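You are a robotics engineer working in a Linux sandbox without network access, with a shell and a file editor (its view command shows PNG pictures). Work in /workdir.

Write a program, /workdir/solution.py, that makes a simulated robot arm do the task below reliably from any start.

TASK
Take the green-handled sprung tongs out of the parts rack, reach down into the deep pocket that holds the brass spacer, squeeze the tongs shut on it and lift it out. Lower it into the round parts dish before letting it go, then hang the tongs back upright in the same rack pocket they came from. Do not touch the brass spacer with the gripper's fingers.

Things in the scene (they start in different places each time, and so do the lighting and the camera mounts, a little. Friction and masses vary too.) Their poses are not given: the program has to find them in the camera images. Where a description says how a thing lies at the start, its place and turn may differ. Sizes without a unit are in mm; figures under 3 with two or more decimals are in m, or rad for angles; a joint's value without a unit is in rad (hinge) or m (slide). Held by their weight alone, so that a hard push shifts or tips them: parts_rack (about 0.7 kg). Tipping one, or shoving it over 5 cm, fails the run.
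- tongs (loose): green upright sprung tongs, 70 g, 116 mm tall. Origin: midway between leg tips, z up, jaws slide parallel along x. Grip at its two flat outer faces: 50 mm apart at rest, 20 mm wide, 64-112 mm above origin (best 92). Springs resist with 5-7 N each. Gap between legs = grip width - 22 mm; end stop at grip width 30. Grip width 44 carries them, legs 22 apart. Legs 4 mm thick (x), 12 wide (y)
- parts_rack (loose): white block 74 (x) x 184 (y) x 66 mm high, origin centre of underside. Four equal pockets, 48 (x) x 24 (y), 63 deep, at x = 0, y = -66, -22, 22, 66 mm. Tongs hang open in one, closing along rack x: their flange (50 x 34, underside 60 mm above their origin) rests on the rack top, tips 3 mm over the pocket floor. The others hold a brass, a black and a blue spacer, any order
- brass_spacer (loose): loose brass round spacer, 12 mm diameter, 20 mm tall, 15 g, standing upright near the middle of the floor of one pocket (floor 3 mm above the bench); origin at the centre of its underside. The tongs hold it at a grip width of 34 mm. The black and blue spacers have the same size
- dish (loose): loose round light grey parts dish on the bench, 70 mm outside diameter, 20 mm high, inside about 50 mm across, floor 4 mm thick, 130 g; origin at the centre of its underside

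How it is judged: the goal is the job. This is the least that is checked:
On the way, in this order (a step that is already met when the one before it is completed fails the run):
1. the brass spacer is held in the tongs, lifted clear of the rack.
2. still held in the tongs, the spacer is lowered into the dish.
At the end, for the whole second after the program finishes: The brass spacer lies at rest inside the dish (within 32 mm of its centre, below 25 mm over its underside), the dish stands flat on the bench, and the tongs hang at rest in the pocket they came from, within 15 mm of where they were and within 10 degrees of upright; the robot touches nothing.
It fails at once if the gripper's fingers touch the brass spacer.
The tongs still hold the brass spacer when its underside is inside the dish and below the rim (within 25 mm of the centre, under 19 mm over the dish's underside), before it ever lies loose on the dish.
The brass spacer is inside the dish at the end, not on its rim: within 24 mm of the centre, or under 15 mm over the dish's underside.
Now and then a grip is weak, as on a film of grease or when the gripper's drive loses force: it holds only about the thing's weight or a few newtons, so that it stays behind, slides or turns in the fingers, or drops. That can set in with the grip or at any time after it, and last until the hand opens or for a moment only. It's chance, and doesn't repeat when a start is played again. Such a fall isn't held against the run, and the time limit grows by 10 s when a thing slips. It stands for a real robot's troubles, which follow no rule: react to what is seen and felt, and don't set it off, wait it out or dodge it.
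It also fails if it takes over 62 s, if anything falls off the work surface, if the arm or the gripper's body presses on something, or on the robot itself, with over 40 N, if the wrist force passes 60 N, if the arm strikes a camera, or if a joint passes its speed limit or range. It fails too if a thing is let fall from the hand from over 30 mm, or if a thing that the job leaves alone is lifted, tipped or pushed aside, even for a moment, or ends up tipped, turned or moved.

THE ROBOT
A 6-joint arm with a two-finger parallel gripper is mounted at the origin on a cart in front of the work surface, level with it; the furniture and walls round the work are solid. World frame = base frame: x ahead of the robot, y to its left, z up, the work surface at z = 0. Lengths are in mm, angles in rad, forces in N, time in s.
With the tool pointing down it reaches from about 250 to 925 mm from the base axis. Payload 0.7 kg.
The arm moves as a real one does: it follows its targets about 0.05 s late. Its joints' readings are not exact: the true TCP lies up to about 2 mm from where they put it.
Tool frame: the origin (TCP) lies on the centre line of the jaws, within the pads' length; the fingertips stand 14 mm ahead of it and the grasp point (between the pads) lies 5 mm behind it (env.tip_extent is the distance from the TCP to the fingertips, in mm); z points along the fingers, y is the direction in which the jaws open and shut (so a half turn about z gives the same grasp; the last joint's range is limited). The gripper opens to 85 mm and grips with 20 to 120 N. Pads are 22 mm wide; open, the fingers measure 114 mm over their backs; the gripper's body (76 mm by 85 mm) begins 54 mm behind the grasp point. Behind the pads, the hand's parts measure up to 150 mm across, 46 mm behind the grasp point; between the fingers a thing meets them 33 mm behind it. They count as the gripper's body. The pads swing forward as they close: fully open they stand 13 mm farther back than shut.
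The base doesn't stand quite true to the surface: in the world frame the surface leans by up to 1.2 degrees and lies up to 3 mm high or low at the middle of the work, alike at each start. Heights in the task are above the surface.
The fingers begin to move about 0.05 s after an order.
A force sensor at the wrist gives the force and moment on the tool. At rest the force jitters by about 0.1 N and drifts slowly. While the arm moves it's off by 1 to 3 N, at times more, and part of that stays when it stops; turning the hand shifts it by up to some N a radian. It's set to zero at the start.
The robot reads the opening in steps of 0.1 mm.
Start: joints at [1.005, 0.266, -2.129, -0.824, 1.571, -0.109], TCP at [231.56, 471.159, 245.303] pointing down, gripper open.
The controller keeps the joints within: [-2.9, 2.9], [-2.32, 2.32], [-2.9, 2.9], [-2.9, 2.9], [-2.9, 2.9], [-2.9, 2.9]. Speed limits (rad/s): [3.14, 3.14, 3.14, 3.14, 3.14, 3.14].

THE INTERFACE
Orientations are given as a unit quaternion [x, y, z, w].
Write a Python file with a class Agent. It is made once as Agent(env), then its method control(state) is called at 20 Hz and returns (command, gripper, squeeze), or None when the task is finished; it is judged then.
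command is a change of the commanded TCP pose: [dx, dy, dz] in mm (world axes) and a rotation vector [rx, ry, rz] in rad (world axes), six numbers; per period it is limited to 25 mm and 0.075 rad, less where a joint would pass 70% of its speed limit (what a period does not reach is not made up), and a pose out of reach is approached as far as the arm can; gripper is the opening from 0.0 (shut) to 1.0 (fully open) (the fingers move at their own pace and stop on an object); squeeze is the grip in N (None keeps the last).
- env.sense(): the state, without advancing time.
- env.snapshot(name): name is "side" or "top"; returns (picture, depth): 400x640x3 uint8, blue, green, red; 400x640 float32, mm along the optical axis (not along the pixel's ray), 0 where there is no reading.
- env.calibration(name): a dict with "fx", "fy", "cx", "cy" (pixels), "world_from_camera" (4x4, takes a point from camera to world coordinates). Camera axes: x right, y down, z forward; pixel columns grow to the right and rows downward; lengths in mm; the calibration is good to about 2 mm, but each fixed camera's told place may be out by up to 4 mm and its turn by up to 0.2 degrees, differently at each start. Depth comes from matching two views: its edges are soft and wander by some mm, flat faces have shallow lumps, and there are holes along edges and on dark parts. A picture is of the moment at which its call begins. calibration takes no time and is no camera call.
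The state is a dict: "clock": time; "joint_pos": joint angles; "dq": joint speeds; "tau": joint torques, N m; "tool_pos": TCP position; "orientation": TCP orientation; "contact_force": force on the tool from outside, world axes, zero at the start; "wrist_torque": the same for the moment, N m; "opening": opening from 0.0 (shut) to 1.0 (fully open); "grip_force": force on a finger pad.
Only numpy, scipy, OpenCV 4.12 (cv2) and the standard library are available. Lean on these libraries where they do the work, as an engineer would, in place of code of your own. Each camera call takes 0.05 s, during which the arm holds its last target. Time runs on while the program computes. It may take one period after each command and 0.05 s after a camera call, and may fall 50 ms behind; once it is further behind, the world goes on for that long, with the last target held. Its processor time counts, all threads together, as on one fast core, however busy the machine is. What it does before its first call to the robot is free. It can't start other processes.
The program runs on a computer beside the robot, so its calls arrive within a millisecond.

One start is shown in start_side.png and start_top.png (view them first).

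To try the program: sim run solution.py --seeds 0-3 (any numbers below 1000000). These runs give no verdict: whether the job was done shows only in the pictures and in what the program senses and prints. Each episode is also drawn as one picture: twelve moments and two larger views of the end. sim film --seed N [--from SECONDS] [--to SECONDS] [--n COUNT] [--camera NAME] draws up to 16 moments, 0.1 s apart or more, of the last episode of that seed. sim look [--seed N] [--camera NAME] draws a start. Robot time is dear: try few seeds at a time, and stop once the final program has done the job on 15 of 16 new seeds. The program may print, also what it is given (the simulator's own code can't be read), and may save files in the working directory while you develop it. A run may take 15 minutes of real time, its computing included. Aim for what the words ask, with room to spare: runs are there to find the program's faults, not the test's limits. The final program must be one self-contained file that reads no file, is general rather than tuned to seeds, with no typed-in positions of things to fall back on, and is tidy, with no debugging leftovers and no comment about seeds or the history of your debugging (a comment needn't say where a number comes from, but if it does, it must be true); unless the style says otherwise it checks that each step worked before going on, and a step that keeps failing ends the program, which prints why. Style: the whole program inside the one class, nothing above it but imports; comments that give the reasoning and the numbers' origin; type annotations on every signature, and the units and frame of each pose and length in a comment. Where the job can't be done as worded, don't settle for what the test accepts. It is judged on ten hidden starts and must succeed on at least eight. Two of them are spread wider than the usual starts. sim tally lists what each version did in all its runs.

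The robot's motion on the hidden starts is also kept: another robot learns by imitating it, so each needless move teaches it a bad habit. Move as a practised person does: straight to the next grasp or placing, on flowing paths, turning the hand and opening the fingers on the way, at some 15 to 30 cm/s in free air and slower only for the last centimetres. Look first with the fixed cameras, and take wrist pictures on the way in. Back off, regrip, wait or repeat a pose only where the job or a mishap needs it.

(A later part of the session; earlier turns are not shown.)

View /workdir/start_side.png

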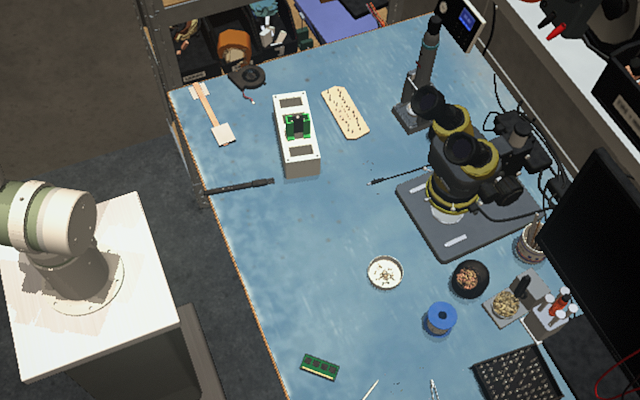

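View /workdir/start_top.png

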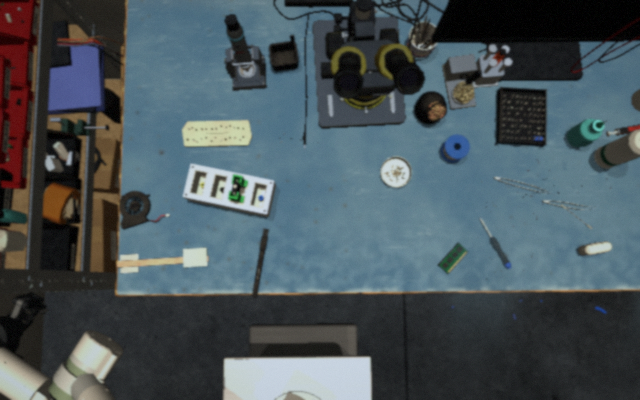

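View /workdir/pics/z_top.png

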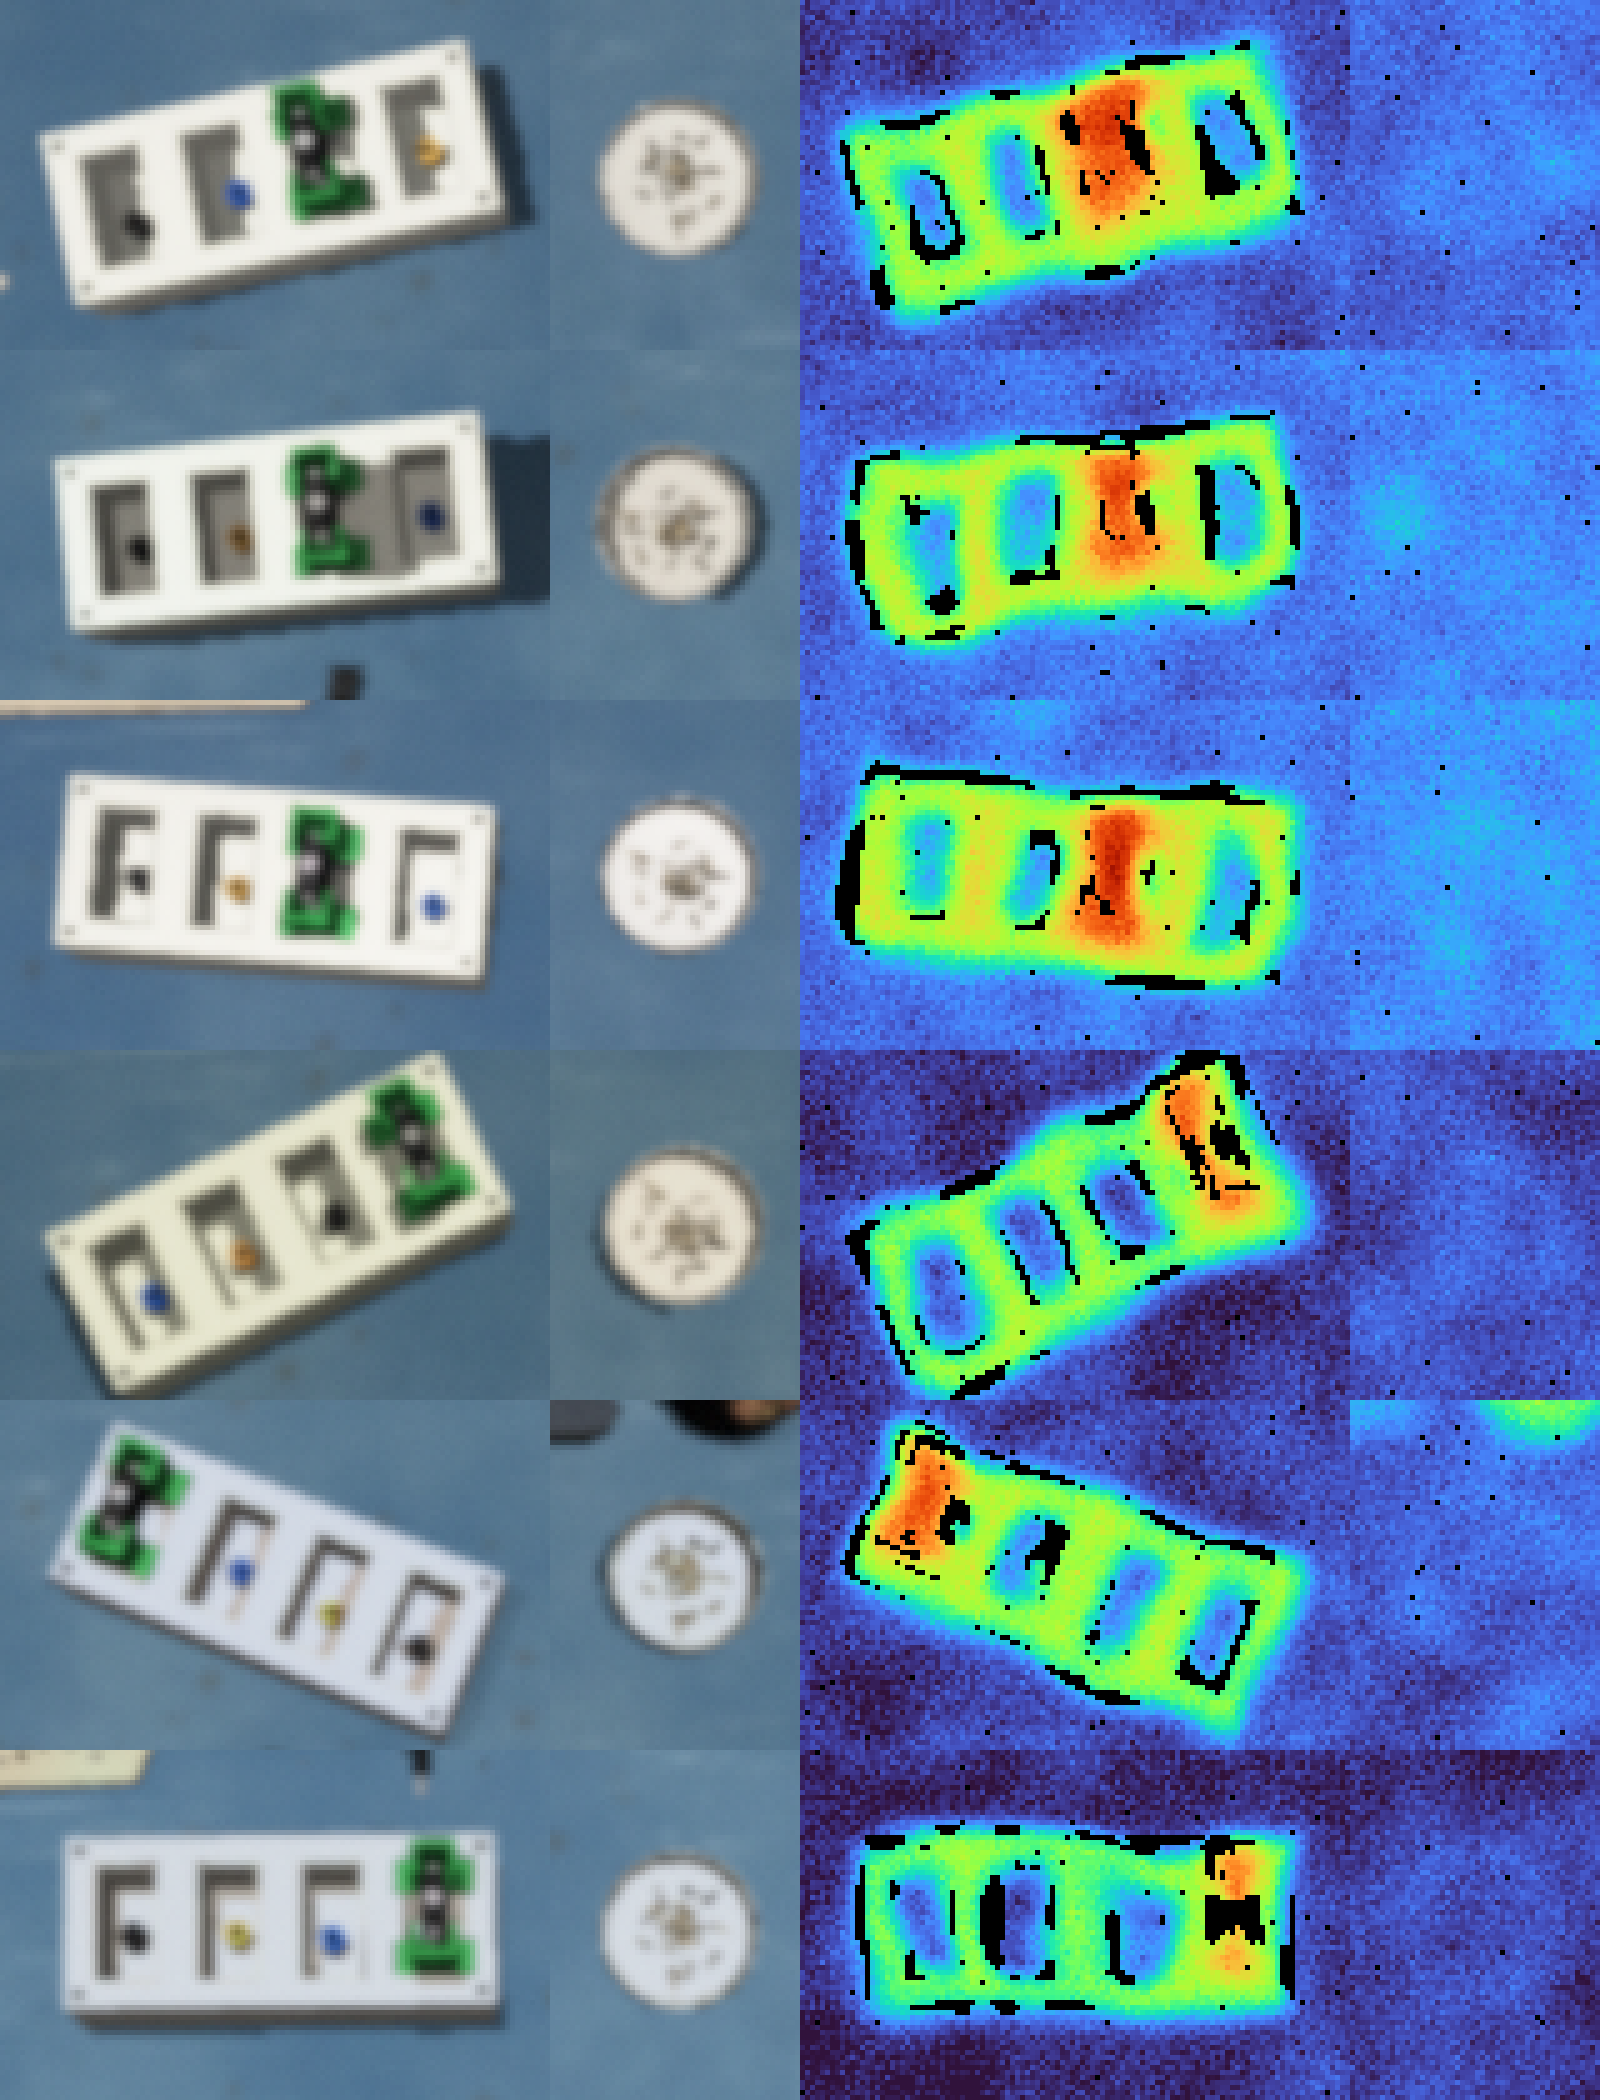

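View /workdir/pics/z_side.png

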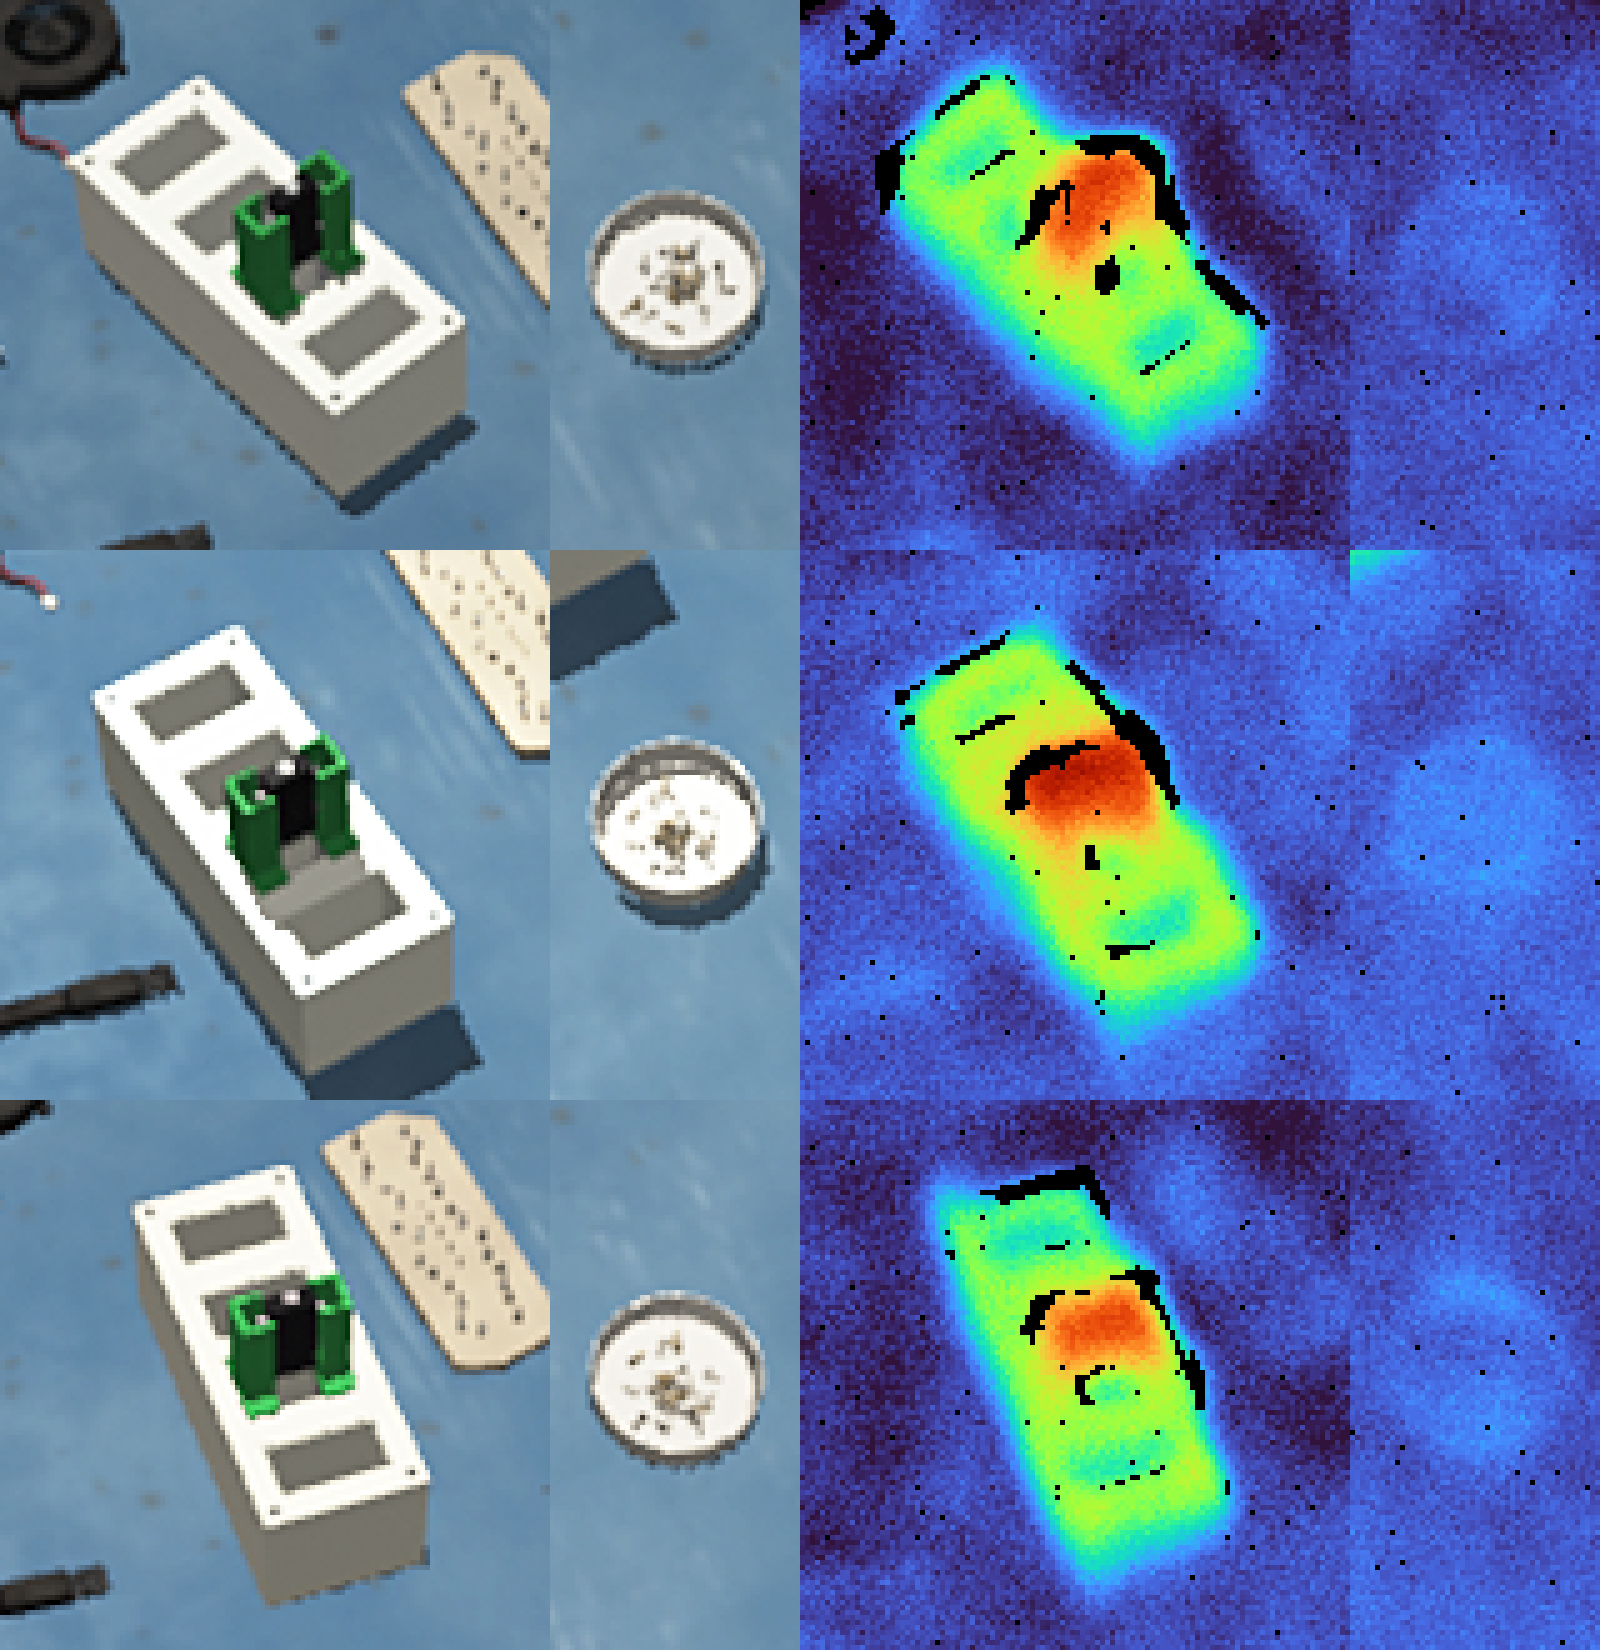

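```bash
cd /workdir; cat > p1.py <<'E'
import pickle,glob,cv2,numpy as np
from scipy.optimize import least_squares
from scipy.ndimage import map_coordinates
np.set_printoptions(precision=2,suppress=True,linewidth=150)
D=[pickle.load(open(f,'rb')) for f in sorted(glob.glob('data/*.pkl'))]
def cloud(dep,c):
    v,u=np.mgrid[:400,:640]
    P=np.stack([(u-c['cx'])/c['fx']*dep,(v-c['cy'])/c['fy']*dep,dep],-1)
    T=np.array(c['world_from_camera']);return P@T[:3,:3].T+T[:3,3]
def proj(P,c):
    T=np.array(c['world_from_camera']);Q=(P-T[:3,3])@T[:3,:3]
    return np.stack([Q[...,0]/Q[...,2]*c['fx']+c['cx'],Q[...,1]/Q[...,2]*c['fy']+c['cy']],-1)
H=[]
for d in D:
  for n in('top','side'):
    im,dep=d[n][0];c=d['cal_'+n];P=cloud(dep,c)
    r=np.hypot(P[...,0],P[...,1])
    m=(dep>0)&(abs(P[...,2])<25)&(r>280)&(r<750)&(P[...,0]>250)
    Q=P[m][::5];A=np.c_[Q[:,0]-450,Q[:,1],np.ones(len(Q))];k=np.ones(len(Q),bool)
    for t in(12,8,6,6,6):
        p=np.linalg.lstsq(A[k],Q[k,2],rcond=None)[0];k=abs(A@p-Q[:,2])<t
    h=P[...,2]-((P[...,0]-450)*p[0]+P[...,1]*p[1]+p[2])
    w=(dep>0)&(abs(h-66)<15)&(im.min(-1)>150)&(r>250)
    nn,L,st,_=cv2.connectedComponentsWithStats(w.astype(np.uint8));j=1+st[1:,4].argmax()
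    R=P[L==j];(cx,cy),(a,b),ang=cv2.minAreaRect(R[:,:2].astype(np.float32))
    yaw=np.radians(ang if a<b else ang+90);yaw=(yaw+np.pi/2)%np.pi-np.pi/2
    g=im.min(-1).astype(float)
    pts=np.array([(s*37,y,s,0) for s in(-1,1) for y in np.arange(-86,87,4)]+[(x,s*92,0,s) for s in(-1,1) for x in np.arange(-30,31,3)],float)
    def W(q,xy):
        C,S=np.cos(q[2]),np.sin(q[2]);X=q[0]+C*xy[...,0]-S*xy[...,1];Y=q[1]+S*xy[...,0]+C*xy[...,1]
        return np.stack([X,Y,66+0*X],-1)
    q=np.array([cx,cy,yaw,0,0])
    for it in range(3):
        t=np.arange(-8,8.1,.25);uv=proj(W(q,pts[:,None,:2]+t[None,:,None]*pts[:,None,2:]),c)
        pr=map_coordinates(g,[uv[...,1],uv[...,0]],order=1);gr=np.maximum(-np.gradient(pr,axis=1),0)**3
        off=(gr*t).sum(1)/(gr.sum(1)+1e-9)
        J=np.c_[pts[:,2:],pts[:,0]*pts[:,3]-pts[:,1]*pts[:,2],abs(pts[:,2:])]
        s=least_squares(lambda x:J@x-off,np.zeros(5),loss='cauchy',f_scale=.5).x
        C,S=np.cos(q[2]),np.sin(q[2]);q[:3]+=[C*s[0]-S*s[1],S*s[0]+C*s[1],s[2]];q[3:]=s[3:]
    print(n,'slope deg',np.degrees(p[:2]),'z0 %.1f'%p[2],'racktop z %.1f h %.1f'%(np.median(R[:,2]),np.median(h[L==j])),q[:2],'%.2f'%np.degrees(q[2]),q[3:],np.median(abs(J@s-off)))
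    if d is D[4]:
        G=np.zeros((500,700),np.float32);ok=(dep>0)
        i=((1000-P[...,0])/2).astype(int);jx=((700-P[...,1])/2).astype(int);ok&=(i>=0)&(i<500)&(jx>=0)&(jx<700)
        np.maximum.at(G,(i[ok],jx[ok]),P[...,2][ok]);H.append(G)
G=cv2.dilate(np.maximum(*H),np.ones((2,2)));I=cv2.applyColorMap(np.clip(G/2,0,255).astype(np.uint8),cv2.COLORMAP_TURBO)
I[::50]=128;I[:,::50]=128
cv2.imwrite('pics/h.png',cv2.resize(I,None,fx=2,fy=2))
E
python3 p1.py
```

View /workdir/pics/h.png

```text
top slope deg [-0.21 -0.87] z0 0.9 racktop z 57.9 h 59.5 [508.1  158.95] 13.39 [0.8  1.01] 0.0651903029836674
side slope deg [-0.26 -0.7 ] z0 -5.6 racktop z 52.7 h 60.4 [496.72 173.88] 13.72 [ 0.28 -0.01] 0.30359140925763684
top slope deg [-0.02 -0.85] z0 6.4 racktop z 61.9 h 57.3 [493.18  92.74] 5.12 [0.94 1.06] 0.07446572751947161
side slope deg [ 0.24 -0.65] z0 0.7 racktop z 59.2 h 59.5 [491.66  95.42] 5.42 [0.96 0.32] 0.23569212847112211
top slope deg [-0.06 -1.08] z0 8.3 racktop z 66.0 h 59.3 [530.55  84.43] -5.09 [0.87 1.73] 0.18382097321279534
side slope deg [-0.16 -1.04] z0 -4.3 racktop z 52.8 h 58.8 [533.54 108.47] -5.11 [ 0.51 -0.76] 0.2723240053283419
top slope deg [-0.19 -0.7 ] z0 -5.1 racktop z 51.1 h 57.7 [520.6  100.95] 24.44 [0.81 0.87] 0.1363804346314752
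side slope deg [-0.02 -0.82] z0 -5.0 racktop z 52.8 h 59.3 [523.91  91.23] 24.58 [ 0.34 -0.19] 0.18170752677858948
top slope deg [-0.08 -0.9 ] z0 -3.1 racktop z 54.5 h 58.6 [502.32  64.32] -22.86 [0.32 0.23] 0.11791750492716652
side slope deg [-0.09 -0.64] z0 -2.5 racktop z 55.0 h 58.2 [501.51  65.03] -22.73 [0.77 0.89] 0.2286381647418254
top slope deg [-0.23 -0.9 ] z0 -8.2 racktop z 47.6 h 57.2 [541.63  42.02] -0.93 [ 0.38 -0.11] 0.1750618786130721
side slope deg [-0.44 -0.71] z0 -1.2 racktop z 58.7 h 61.1 [543.12  37.99] -0.54 [ 0.36 -0.39] 0.2175674960399273
```

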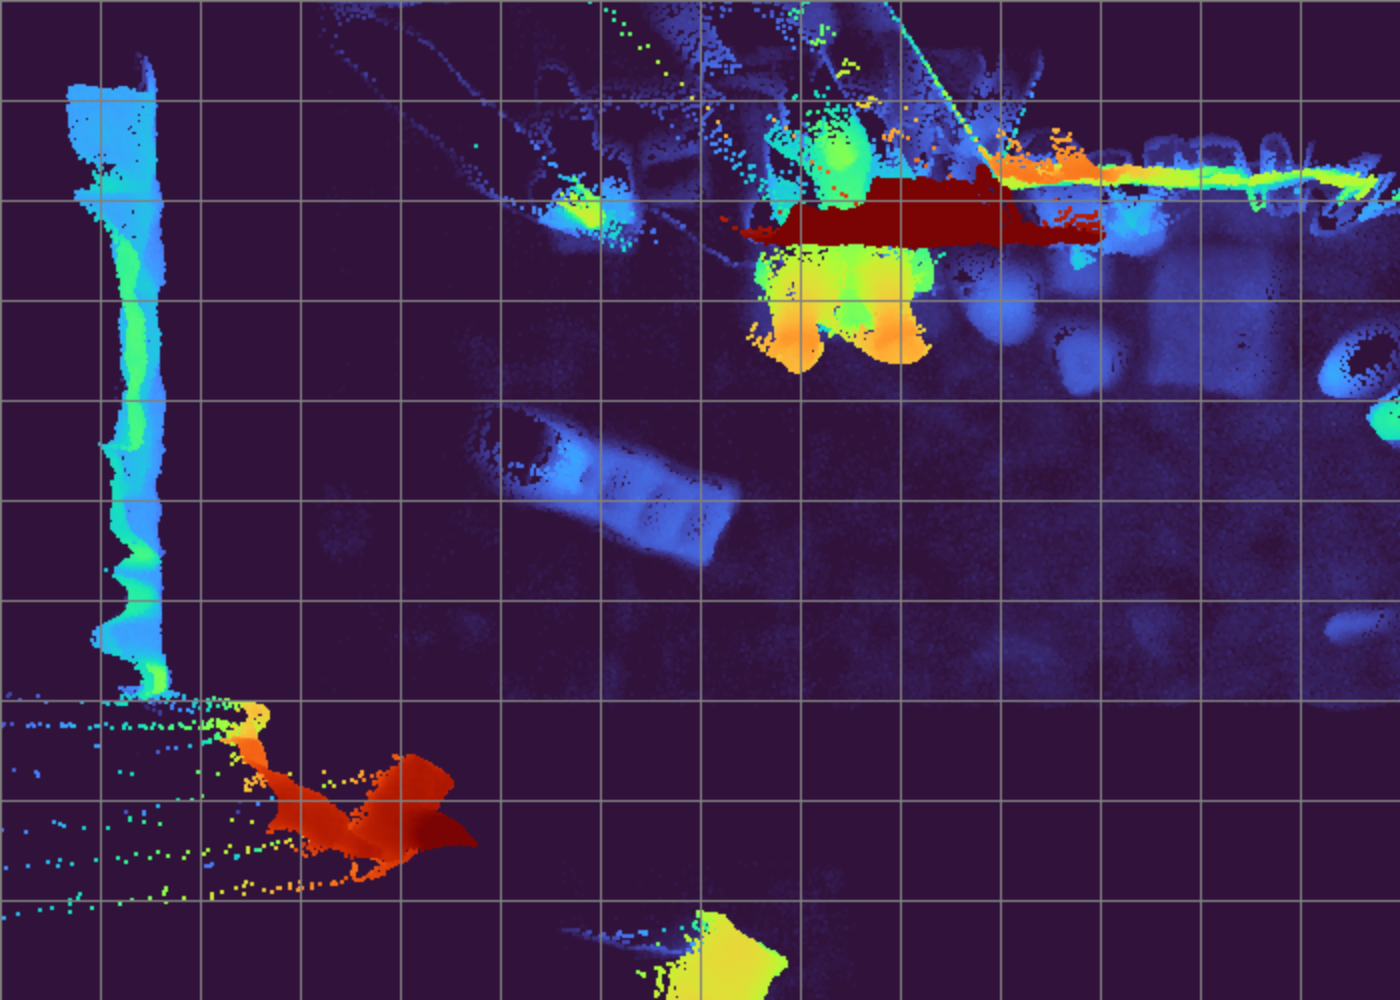

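```bash
cd /workdir; cat > lib.py <<'E'
import pickle,glob,cv2,numpy as np
from scipy.optimize import least_squares
from scipy.ndimage import map_coordinates
np.set_printoptions(precision=2,suppress=True,linewidth=150)
def load(p='data/*.pkl'): return [pickle.load(open(f,'rb')) for f in sorted(glob.glob(p))]
def cloud(dep,c):
    v,u=np.mgrid[:400,:640]
    P=np.stack([(u-c['cx'])/c['fx']*dep,(v-c['cy'])/c['fy']*dep,dep],-1)
    T=np.array(c['world_from_camera']);return P@T[:3,:3].T+T[:3,3]
def proj(P,c):
    T=np.array(c['world_from_camera']);Q=(P-T[:3,3])@T[:3,:3]
    return np.stack([Q[...,0]/Q[...,2]*c['fx']+c['cx'],Q[...,1]/Q[...,2]*c['fy']+c['cy']],-1)
E
cat > p2.py <<'E'
from lib import *
D=load()
X,Y=np.meshgrid(np.arange(800,-100,-1.),np.arange(500,-600,-1.),indexing='ij')
P=np.stack([X,Y,-0.0145*Y],-1)
def orth(d,n):
    uv=proj(P,d['cal_'+n]).astype(np.float32);return cv2.remap(d[n][0][0],uv,None,cv2.INTER_CUBIC)
O={n:[orth(d,n) for d in D] for n in('top','side')}
cv2.imwrite('pics/o.png',np.vstack([np.hstack([O['top'][2],O['side'][2]]),np.hstack([O['top'][2]//2+O['side'][2]//2,O['top'][0]//2+O['side'][0]//2])]))
ref=O['top'][4]
for name,(x,y,h) in dict(sponge=(655,205,60),tab=(380,250,45),pen=(395,110,35),drv=(410,-385,40)).items():
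  i,j=int(800-x),int(500-y);T=cv2.cvtColor(ref,6)[i-h:i+h,j-h:j+h]
  for n in O:
    out=[]
    for o in O[n]:
        r=cv2.matchTemplate(cv2.cvtColor(o,6)[i-h-25:i+h+25,j-h-25:j+h+25],T,cv2.TM_CCOEFF_NORMED);_,m,_,l=cv2.minMaxLoc(r);out.append((25-l[1],25-l[0],round(m,1)))
    print(name,n,out)
E
python3 p2.py
```

View /workdir/pics/o.png

```text
sponge top [(4, 1, 1.0), (5, 3, 1.0), (0, -2, 1.0), (-2, 5, 1.0), (0, 0, 1.0), (-3, 0, 1.0)]
sponge side [(-2, 5, 0.9), (5, 11, 1.0), (4, 0, 0.9), (3, 0, 0.9), (1, 7, 0.9), (-1, 3, 0.9)]
tab top [(3, 1, 1.0), (4, 2, 1.0), (0, -3, 1.0), (-2, 5, 1.0), (0, 0, 1.0), (-3, 1, 1.0)]
tab side [(-2, 6, 1.0), (3, 11, 1.0), (3, 0, 1.0), (3, 1, 1.0), (-1, 6, 1.0), (-1, 3, 1.0)]
pen top [(4, 0, 1.0), (4, 1, 1.0), (1, -4, 1.0), (-1, 4, 1.0), (0, 0, 1.0), (-3, 1, 1.0)]
pen side [(-1, 4, 1.0), (4, 8, 1.0), (3, -1, 1.0), (4, -1, 1.0), (0, 4, 1.0), (-1, 1, 1.0)]
drv top [(-12, -9, 0.5), (-19, -25, 0.3), (25, 8, 0.4), (-15, -3, 0.6), (0, 0, 1.0), (21, 13, 0.4)]
drv side [(-14, -2, 0.4), (2, 6, 0.2), (25, 11, 0.4), (-12, -9, 0.4), (19, 12, 0.5), (24, 12, 0.4)]
```

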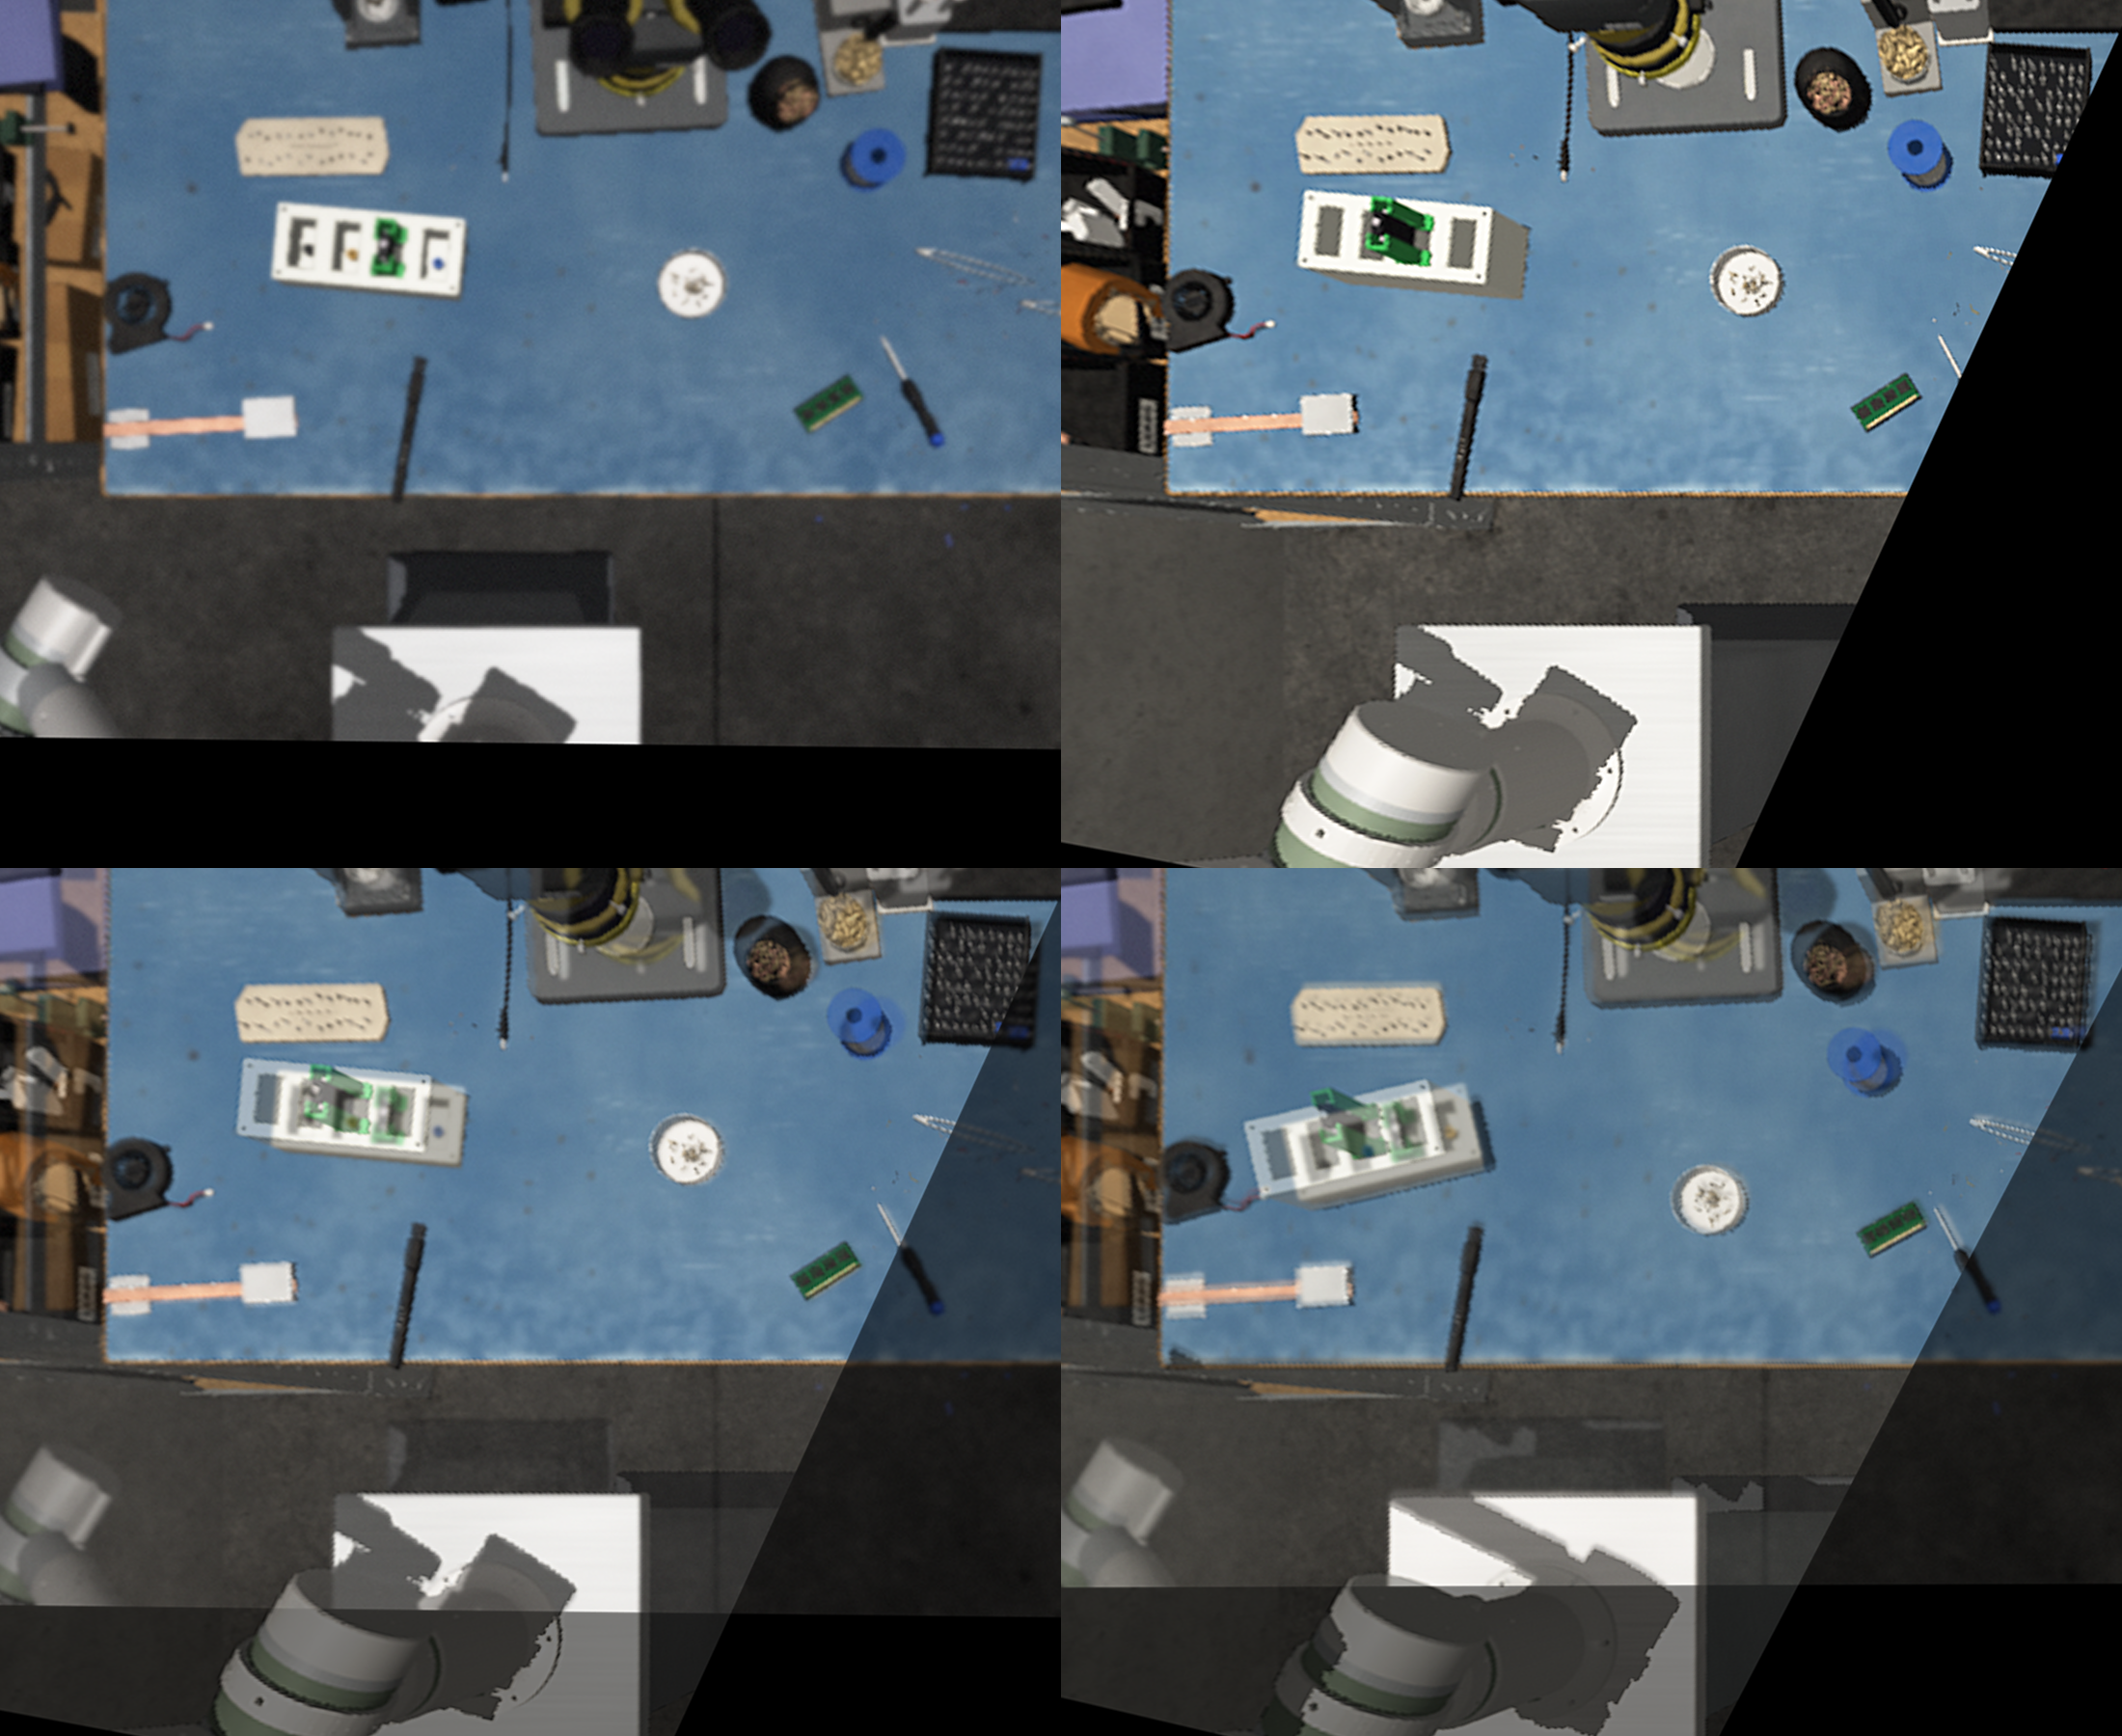

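```bash
cd /workdir; mkdir -p log; cat > e1.py <<'E'
import numpy as np, cv2, pickle, time
from scipy.optimize import least_squares
from scipy.ndimage import map_coordinates, gaussian_filter1d
from scipy.spatial.transform import Rotation as Rot
def cloud(dep,c):
    v,u=np.mgrid[:400,:640]
    P=np.stack([(u-c['cx'])/c['fx']*dep,(v-c['cy'])/c['fy']*dep,dep],-1)
    T=np.array(c['world_from_camera']);return P@T[:3,:3].T+T[:3,3]
def proj(P,c):
    T=np.array(c['world_from_camera']);Q=(P-T[:3,3])@T[:3,:3]
    return np.stack([Q[...,0]/Q[...,2]*c['fx']+c['cx'],Q[...,1]/Q[...,2]*c['fy']+c['cy']],-1)
def back(uv,z,c):
    T=np.array(c['world_from_camera']);r=np.c_[(uv[:,0]-c['cx'])/c['fx'],(uv[:,1]-c['cy'])/c['fy'],np.ones(len(uv))]@T[:3,:3].T
    return T[:3,3]+r*((z-T[2,3])/r[:,2])[:,None]
def see(S,C):
    ps=[]
    for n in S:
        im,dep=S[n];P=cloud(dep,C[n]);r=np.hypot(P[...,0],P[...,1])
        Q=P[(dep>0)&(abs(P[...,2])<25)&(r>280)&(r<750)&(P[...,0]>250)][::5];A=np.c_[Q[:,0]-500,Q[:,1],np.ones(len(Q))];k=np.ones(len(Q),bool)
        for t in(12,8,6,6,6):
            p=np.linalg.lstsq(A[k],Q[k,2],rcond=None)[0];k=abs(A@p-Q[:,2])<t
        ps.append(p)
    p=np.mean(ps,0);nrm=np.array([-p[0],-p[1],1]);B=np.eye(4);B[:3,:3]=Rot.align_vectors([nrm],[[0,0,1]])[0].as_matrix();B[:3,3]=np.array([500,0,0])-B[:3,:3]@[500,0,0]
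    C={n:dict(C[n],world_from_camera=np.linalg.inv(B)@C[n]['world_from_camera']) for n in C}
    out={}
    for n in('top','side'):
        im,dep=S[n];c=C[n];P=cloud(dep,c);h=P[...,2];g=im.min(-1).astype(float)
        if n=='top':
            w=(dep>0)&(abs(h-60)<20)&(g>150)&(P[...,0]>250)
            nn,L,st,_=cv2.connectedComponentsWithStats(w.astype(np.uint8));j=1+st[1:,4].argmax()
            R=back(np.argwhere(L==j)[:,::-1],66,c);(cx,cy),(a,b),ang=cv2.minAreaRect(R[:,:2].astype(np.float32))
            yaw=np.radians(ang if a<b else ang+90);yaw=(yaw+np.pi/2)%np.pi-np.pi/2
            q=np.array([cx,cy,yaw])
        pts=np.array([(s*37,y,s,0) for s in(-1,1) for y in np.arange(-86,87,4)]+[(x,s*92,0,s) for s in(-1,1) for x in np.arange(-30,31,3)],float)
        def W(q,xy,z=66):
            Cs,Sn=np.cos(q[2]),np.sin(q[2]);X=q[0]+Cs*xy[...,0]-Sn*xy[...,1];Y=q[1]+Sn*xy[...,0]+Cs*xy[...,1]
            return np.stack([X,Y,z+0*X],-1)
        q=q.copy()
        for rr in (12,8,4,4):
            t=np.arange(-rr,rr+.1,.25);uv=proj(W(q,pts[:,None,:2]+t[None,:,None]*pts[:,None,2:]),c)
            pr=map_coordinates(g,[uv[...,1],uv[...,0]],order=1);gr=np.maximum(-np.gradient(pr,axis=1),0)**3
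            off=(gr*t).sum(1)/(gr.sum(1)+1e-9)
            J=np.c_[pts[:,2:],pts[:,0]*pts[:,3]-pts[:,1]*pts[:,2],abs(pts[:,2:])]
            s=least_squares(lambda x:J@x-off,np.zeros(5),loss='cauchy',f_scale=.5).x
            Cs,Sn=np.cos(q[2]),np.sin(q[2]);q+=[Cs*s[0]-Sn*s[1],Sn*s[0]+Cs*s[1],s[2]]
        out[n]=q
        if n=='top':
            gs=[];bs=[]
            for y in(-66,-22,22,66):
                G=np.stack(np.meshgrid(np.arange(-24,24.),y+np.arange(-12,12.)),-1)
                f=cv2.remap(im,proj(W(q,G,95),c).astype(np.float32),None,1).astype(float);gs.append(np.maximum(f[...,1]-np.maximum(f[...,0],f[...,2])-10,0).mean())
                f=cv2.remap(im,proj(W(q,G,20),c).astype(np.float32),None,1).astype(float)[6:-6,18:-18];bs.append(((f[...,2]-f[...,0])/f.sum(-1)).mean())
            out['ti']=int(np.argmax(gs));bs[out['ti']]=-1;out['bi']=int(np.argmax(bs));print(np.round(gs),np.round(bs,2))
            nn,L,st,ce=cv2.connectedComponentsWithStats(((g>140)&(h<30)&(P[...,0]>280)|(g>140)&(dep==0)).astype(np.uint8))
            j=np.argmin(abs(st[:,2]-30)+abs(st[:,3]-30)+abs(st[:,4]-650)/30);out['dish']=back(ce[j:j+1],12,c)[0]
    out['B']=B;out['C']=C
    return out
class Agent:
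    def __init__(s,env):
        s.env=env;s.gen=s.run();s.log=[];s.snaps=[];s.w=85;s.f=30;s.tag=''
    def control(s,st):
        s.st=st;s.log.append(dict(st,tag=s.tag,w=s.w))
        r=next(s.gen,None)
        if r is None: pickle.dump(dict(log=s.log,snaps=s.snaps,o=s.o),open('log/e1_%d.pkl'%s.o['top'][0],'wb'))
        return r
    def snap(s,tag):
        S={n:s.env.snapshot(n) for n in('side','top')};s.snaps.append((tag,s.env.sense(),S));return S
    def go(s,p,R):
        B=s.o['B'];p=B[:3,:3]@p+B[:3,3];R=Rot.from_matrix(B[:3,:3])*R
        d=np.r_[p-s.p,(R*s.R.inv()).as_rotvec()];s.p=p;s.R=R;return d,s.w/85,s.f
    def mv(s,p,R,T,tag=''):
        s.tag=tag;p0,R0=s.bp,s.bR;n=int(T*20)
        for i in range(1,n+1):
            u=i/n;u=u*u*(3-2*u);yield s.go(p0+u*(p-p0),Rot.from_rotvec(u*(R*R0.inv()).as_rotvec())*R0)
        s.bp,s.bR=p,R
    def wait(s,T,tag=''): yield from s.mv(s.bp,s.bR,T,tag)
    def run(s):
        S=s.snap('start');s.o=o=see(S,{n:s.env.calibration(n) for n in S});print(o['top'],o['side'],o['dish'])
        s.p=s.st['tool_pos'];s.R=Rot.from_quat(s.st['orientation']);B=o['B'];s.bp=B[:3,:3].T@(s.p-B[:3,3]);s.bR=Rot.from_matrix(B[:3,:3].T)*s.R
        q=(o['top']+o['side'])/2;ex=np.array([np.cos(q[2]),np.sin(q[2]),0]);ey=np.array([-ex[1],ex[0],0]);ez=np.array([0,0,1.])
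        R=Rot.from_matrix(np.c_[ey,ex,-ez]);Y=(-66,-22,22,66);c=np.r_[q[:2],93]
        t=c+ey*Y[o['ti']];b=c+ey*Y[o['bi']];d=np.r_[o['dish'][:2],93]
        s.w=74;yield from s.mv(t+70*ez,R,2.2,'appr');yield from s.mv(t,R,.9,'down');yield from s.wait(.2);s.snap('pre')
        s.w=44;yield from s.wait(.8,'grip');s.snap('grip')
        yield from s.mv(t+80*ez,R,.9,'lift');yield from s.wait(.2);s.snap('lift')
        yield from s.mv(b+80*ez,R,.8,'over');yield from s.wait(.2);s.snap('over')
        yield from s.mv(b+2*ez,R,1.5,'in');s.w=28;yield from s.wait(.8,'sq');s.snap('sq')
        yield from s.mv(b+85*ez,R,.9,'lift2');yield from s.wait(.2);s.snap('lift2')
        yield from s.mv(d+85*ez,R,1.8,'carry');yield from s.mv(d+15*ez,R,.8,'lower');yield from s.wait(.3);s.snap('dish');f0=s.st['contact_force'][2]
        for i in range(50):
            yield from s.mv(s.bp-.5*ez,R,.05,'touch')
            if s.st['contact_force'][2]-f0>2:break
        print('touch',s.bp[2]);yield from s.wait(.3,'touched');s.w=44;yield from s.wait(.6,'rel')
        yield from s.mv(d+85*ez,R,.9,'up');s.snap('up');yield from s.mv(t+85*ez,R,1.8,'back');s.snap('back');yield from s.mv(t+6*ez,R,1.2,'hang');yield from s.wait(.3);f0=s.st['contact_force'][2]
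        for i in range(20):
            yield from s.mv(s.bp-.5*ez,R,.05,'touch')
            if s.st['contact_force'][2]-f0>2:break
        print('touch',s.bp[2]);s.w=74;yield from s.wait(.6,'rel');yield from s.mv(t+70*ez,R,.8,'away');s.snap('end')
E
cat > t.py <<'E'
from lib import *
import e1
for d in load():
    o=e1.see({n:d[n][0] for n in('top','side')},{n:d['cal_'+n] for n in('top','side')});print(o['top'],o['side'],o['ti'],o['bi'],o['dish'])
E
python3 t.py && sim run e1.py --seeds 0-1; ls pics
```

```text
[ 0. 17.  0.  0.] [ 0.17 -1.   -0.18  0.02]
[508.13 158.48   0.23] [501.19 157.96   0.23] 1 0 [ 456.91 -174.76   12.  ]
[ 0. 17.  0.  0.] [-0.13 -1.    0.15  0.03]
[493.48  92.1    0.09] [492.1   95.5    0.09] 1 2 [ 485.24 -126.89   12.  ]
[ 0. 21.  0.  0.] [-0.1  -1.    0.13  0.02]
[533.17 110.61  -0.09] [534.06 108.8   -0.09] 1 2 [ 503.47 -214.34   12.  ]
[21.  0.  0.  0.] [-1.    0.04  0.2  -0.17]
[520.65 100.3    0.43] [524.13  91.28   0.42] 0 2 [ 478.42 -200.63   12.  ]
[ 0.  0.  0. 16.] [ 0.01  0.09 -0.16 -1.  ]
[502.36  63.57  -0.4 ] [501.46  64.27  -0.4 ] 3 1 [ 595.42 -275.49   12.  ]
[21.  0.  0.  0.] [-1.   -0.17  0.11 -0.01]
[541.4   41.24  -0.02] [542.97  37.64  -0.01] 0 2 [ 469.42 -128.54   12.  ]
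seed 0: ran (23.5 s, 0.2 s of it while the program computed)
  peaks (forces smoothed over 0.04 s; joint_speed as a share of its limit): {'wrist_N': 10.35, 'joint_speed': 0.34}
  printed:
    [ 0. 17.  0.  0.] [ 0.17 -1.   -0.19  0.02]
    [5.08212475e+02 1.58470318e+02 2.31757539e-01] [5.01277167e+02 1.57989613e+02 2.32934446e-01] [ 456.93737438 -174.73475578   12.        ]
    touch 95.5
    touch 92.5
seed 1: ran (23.56 s, 0.21 s of it while the program computed)
  peaks (forces smoothed over 0.04 s; joint_speed as a share of its limit): {'wrist_N': 10.54, 'joint_speed': 0.43}
  printed:
    [21.  0.  0.  0.] [-1.    0.04  0.2  -0.17]
    [5.20510186e+02 1.00298419e+02 4.25178070e-01] [5.24031203e+02 9.13088431e+01 4.24513029e-01] [ 478.24628035 -200.64156859   12.        ]
    touch 95.5
    touch 92.0
seed 0 drawn, picture: /workdir/pics/film_8_0.png
seed 1 drawn, picture: /workdir/pics/film_8_1.png
2 run
all_side.png
all_top.png
film_8_0.png
film_8_1.png
h.png
o.png
z_side.png
z_top.png
```

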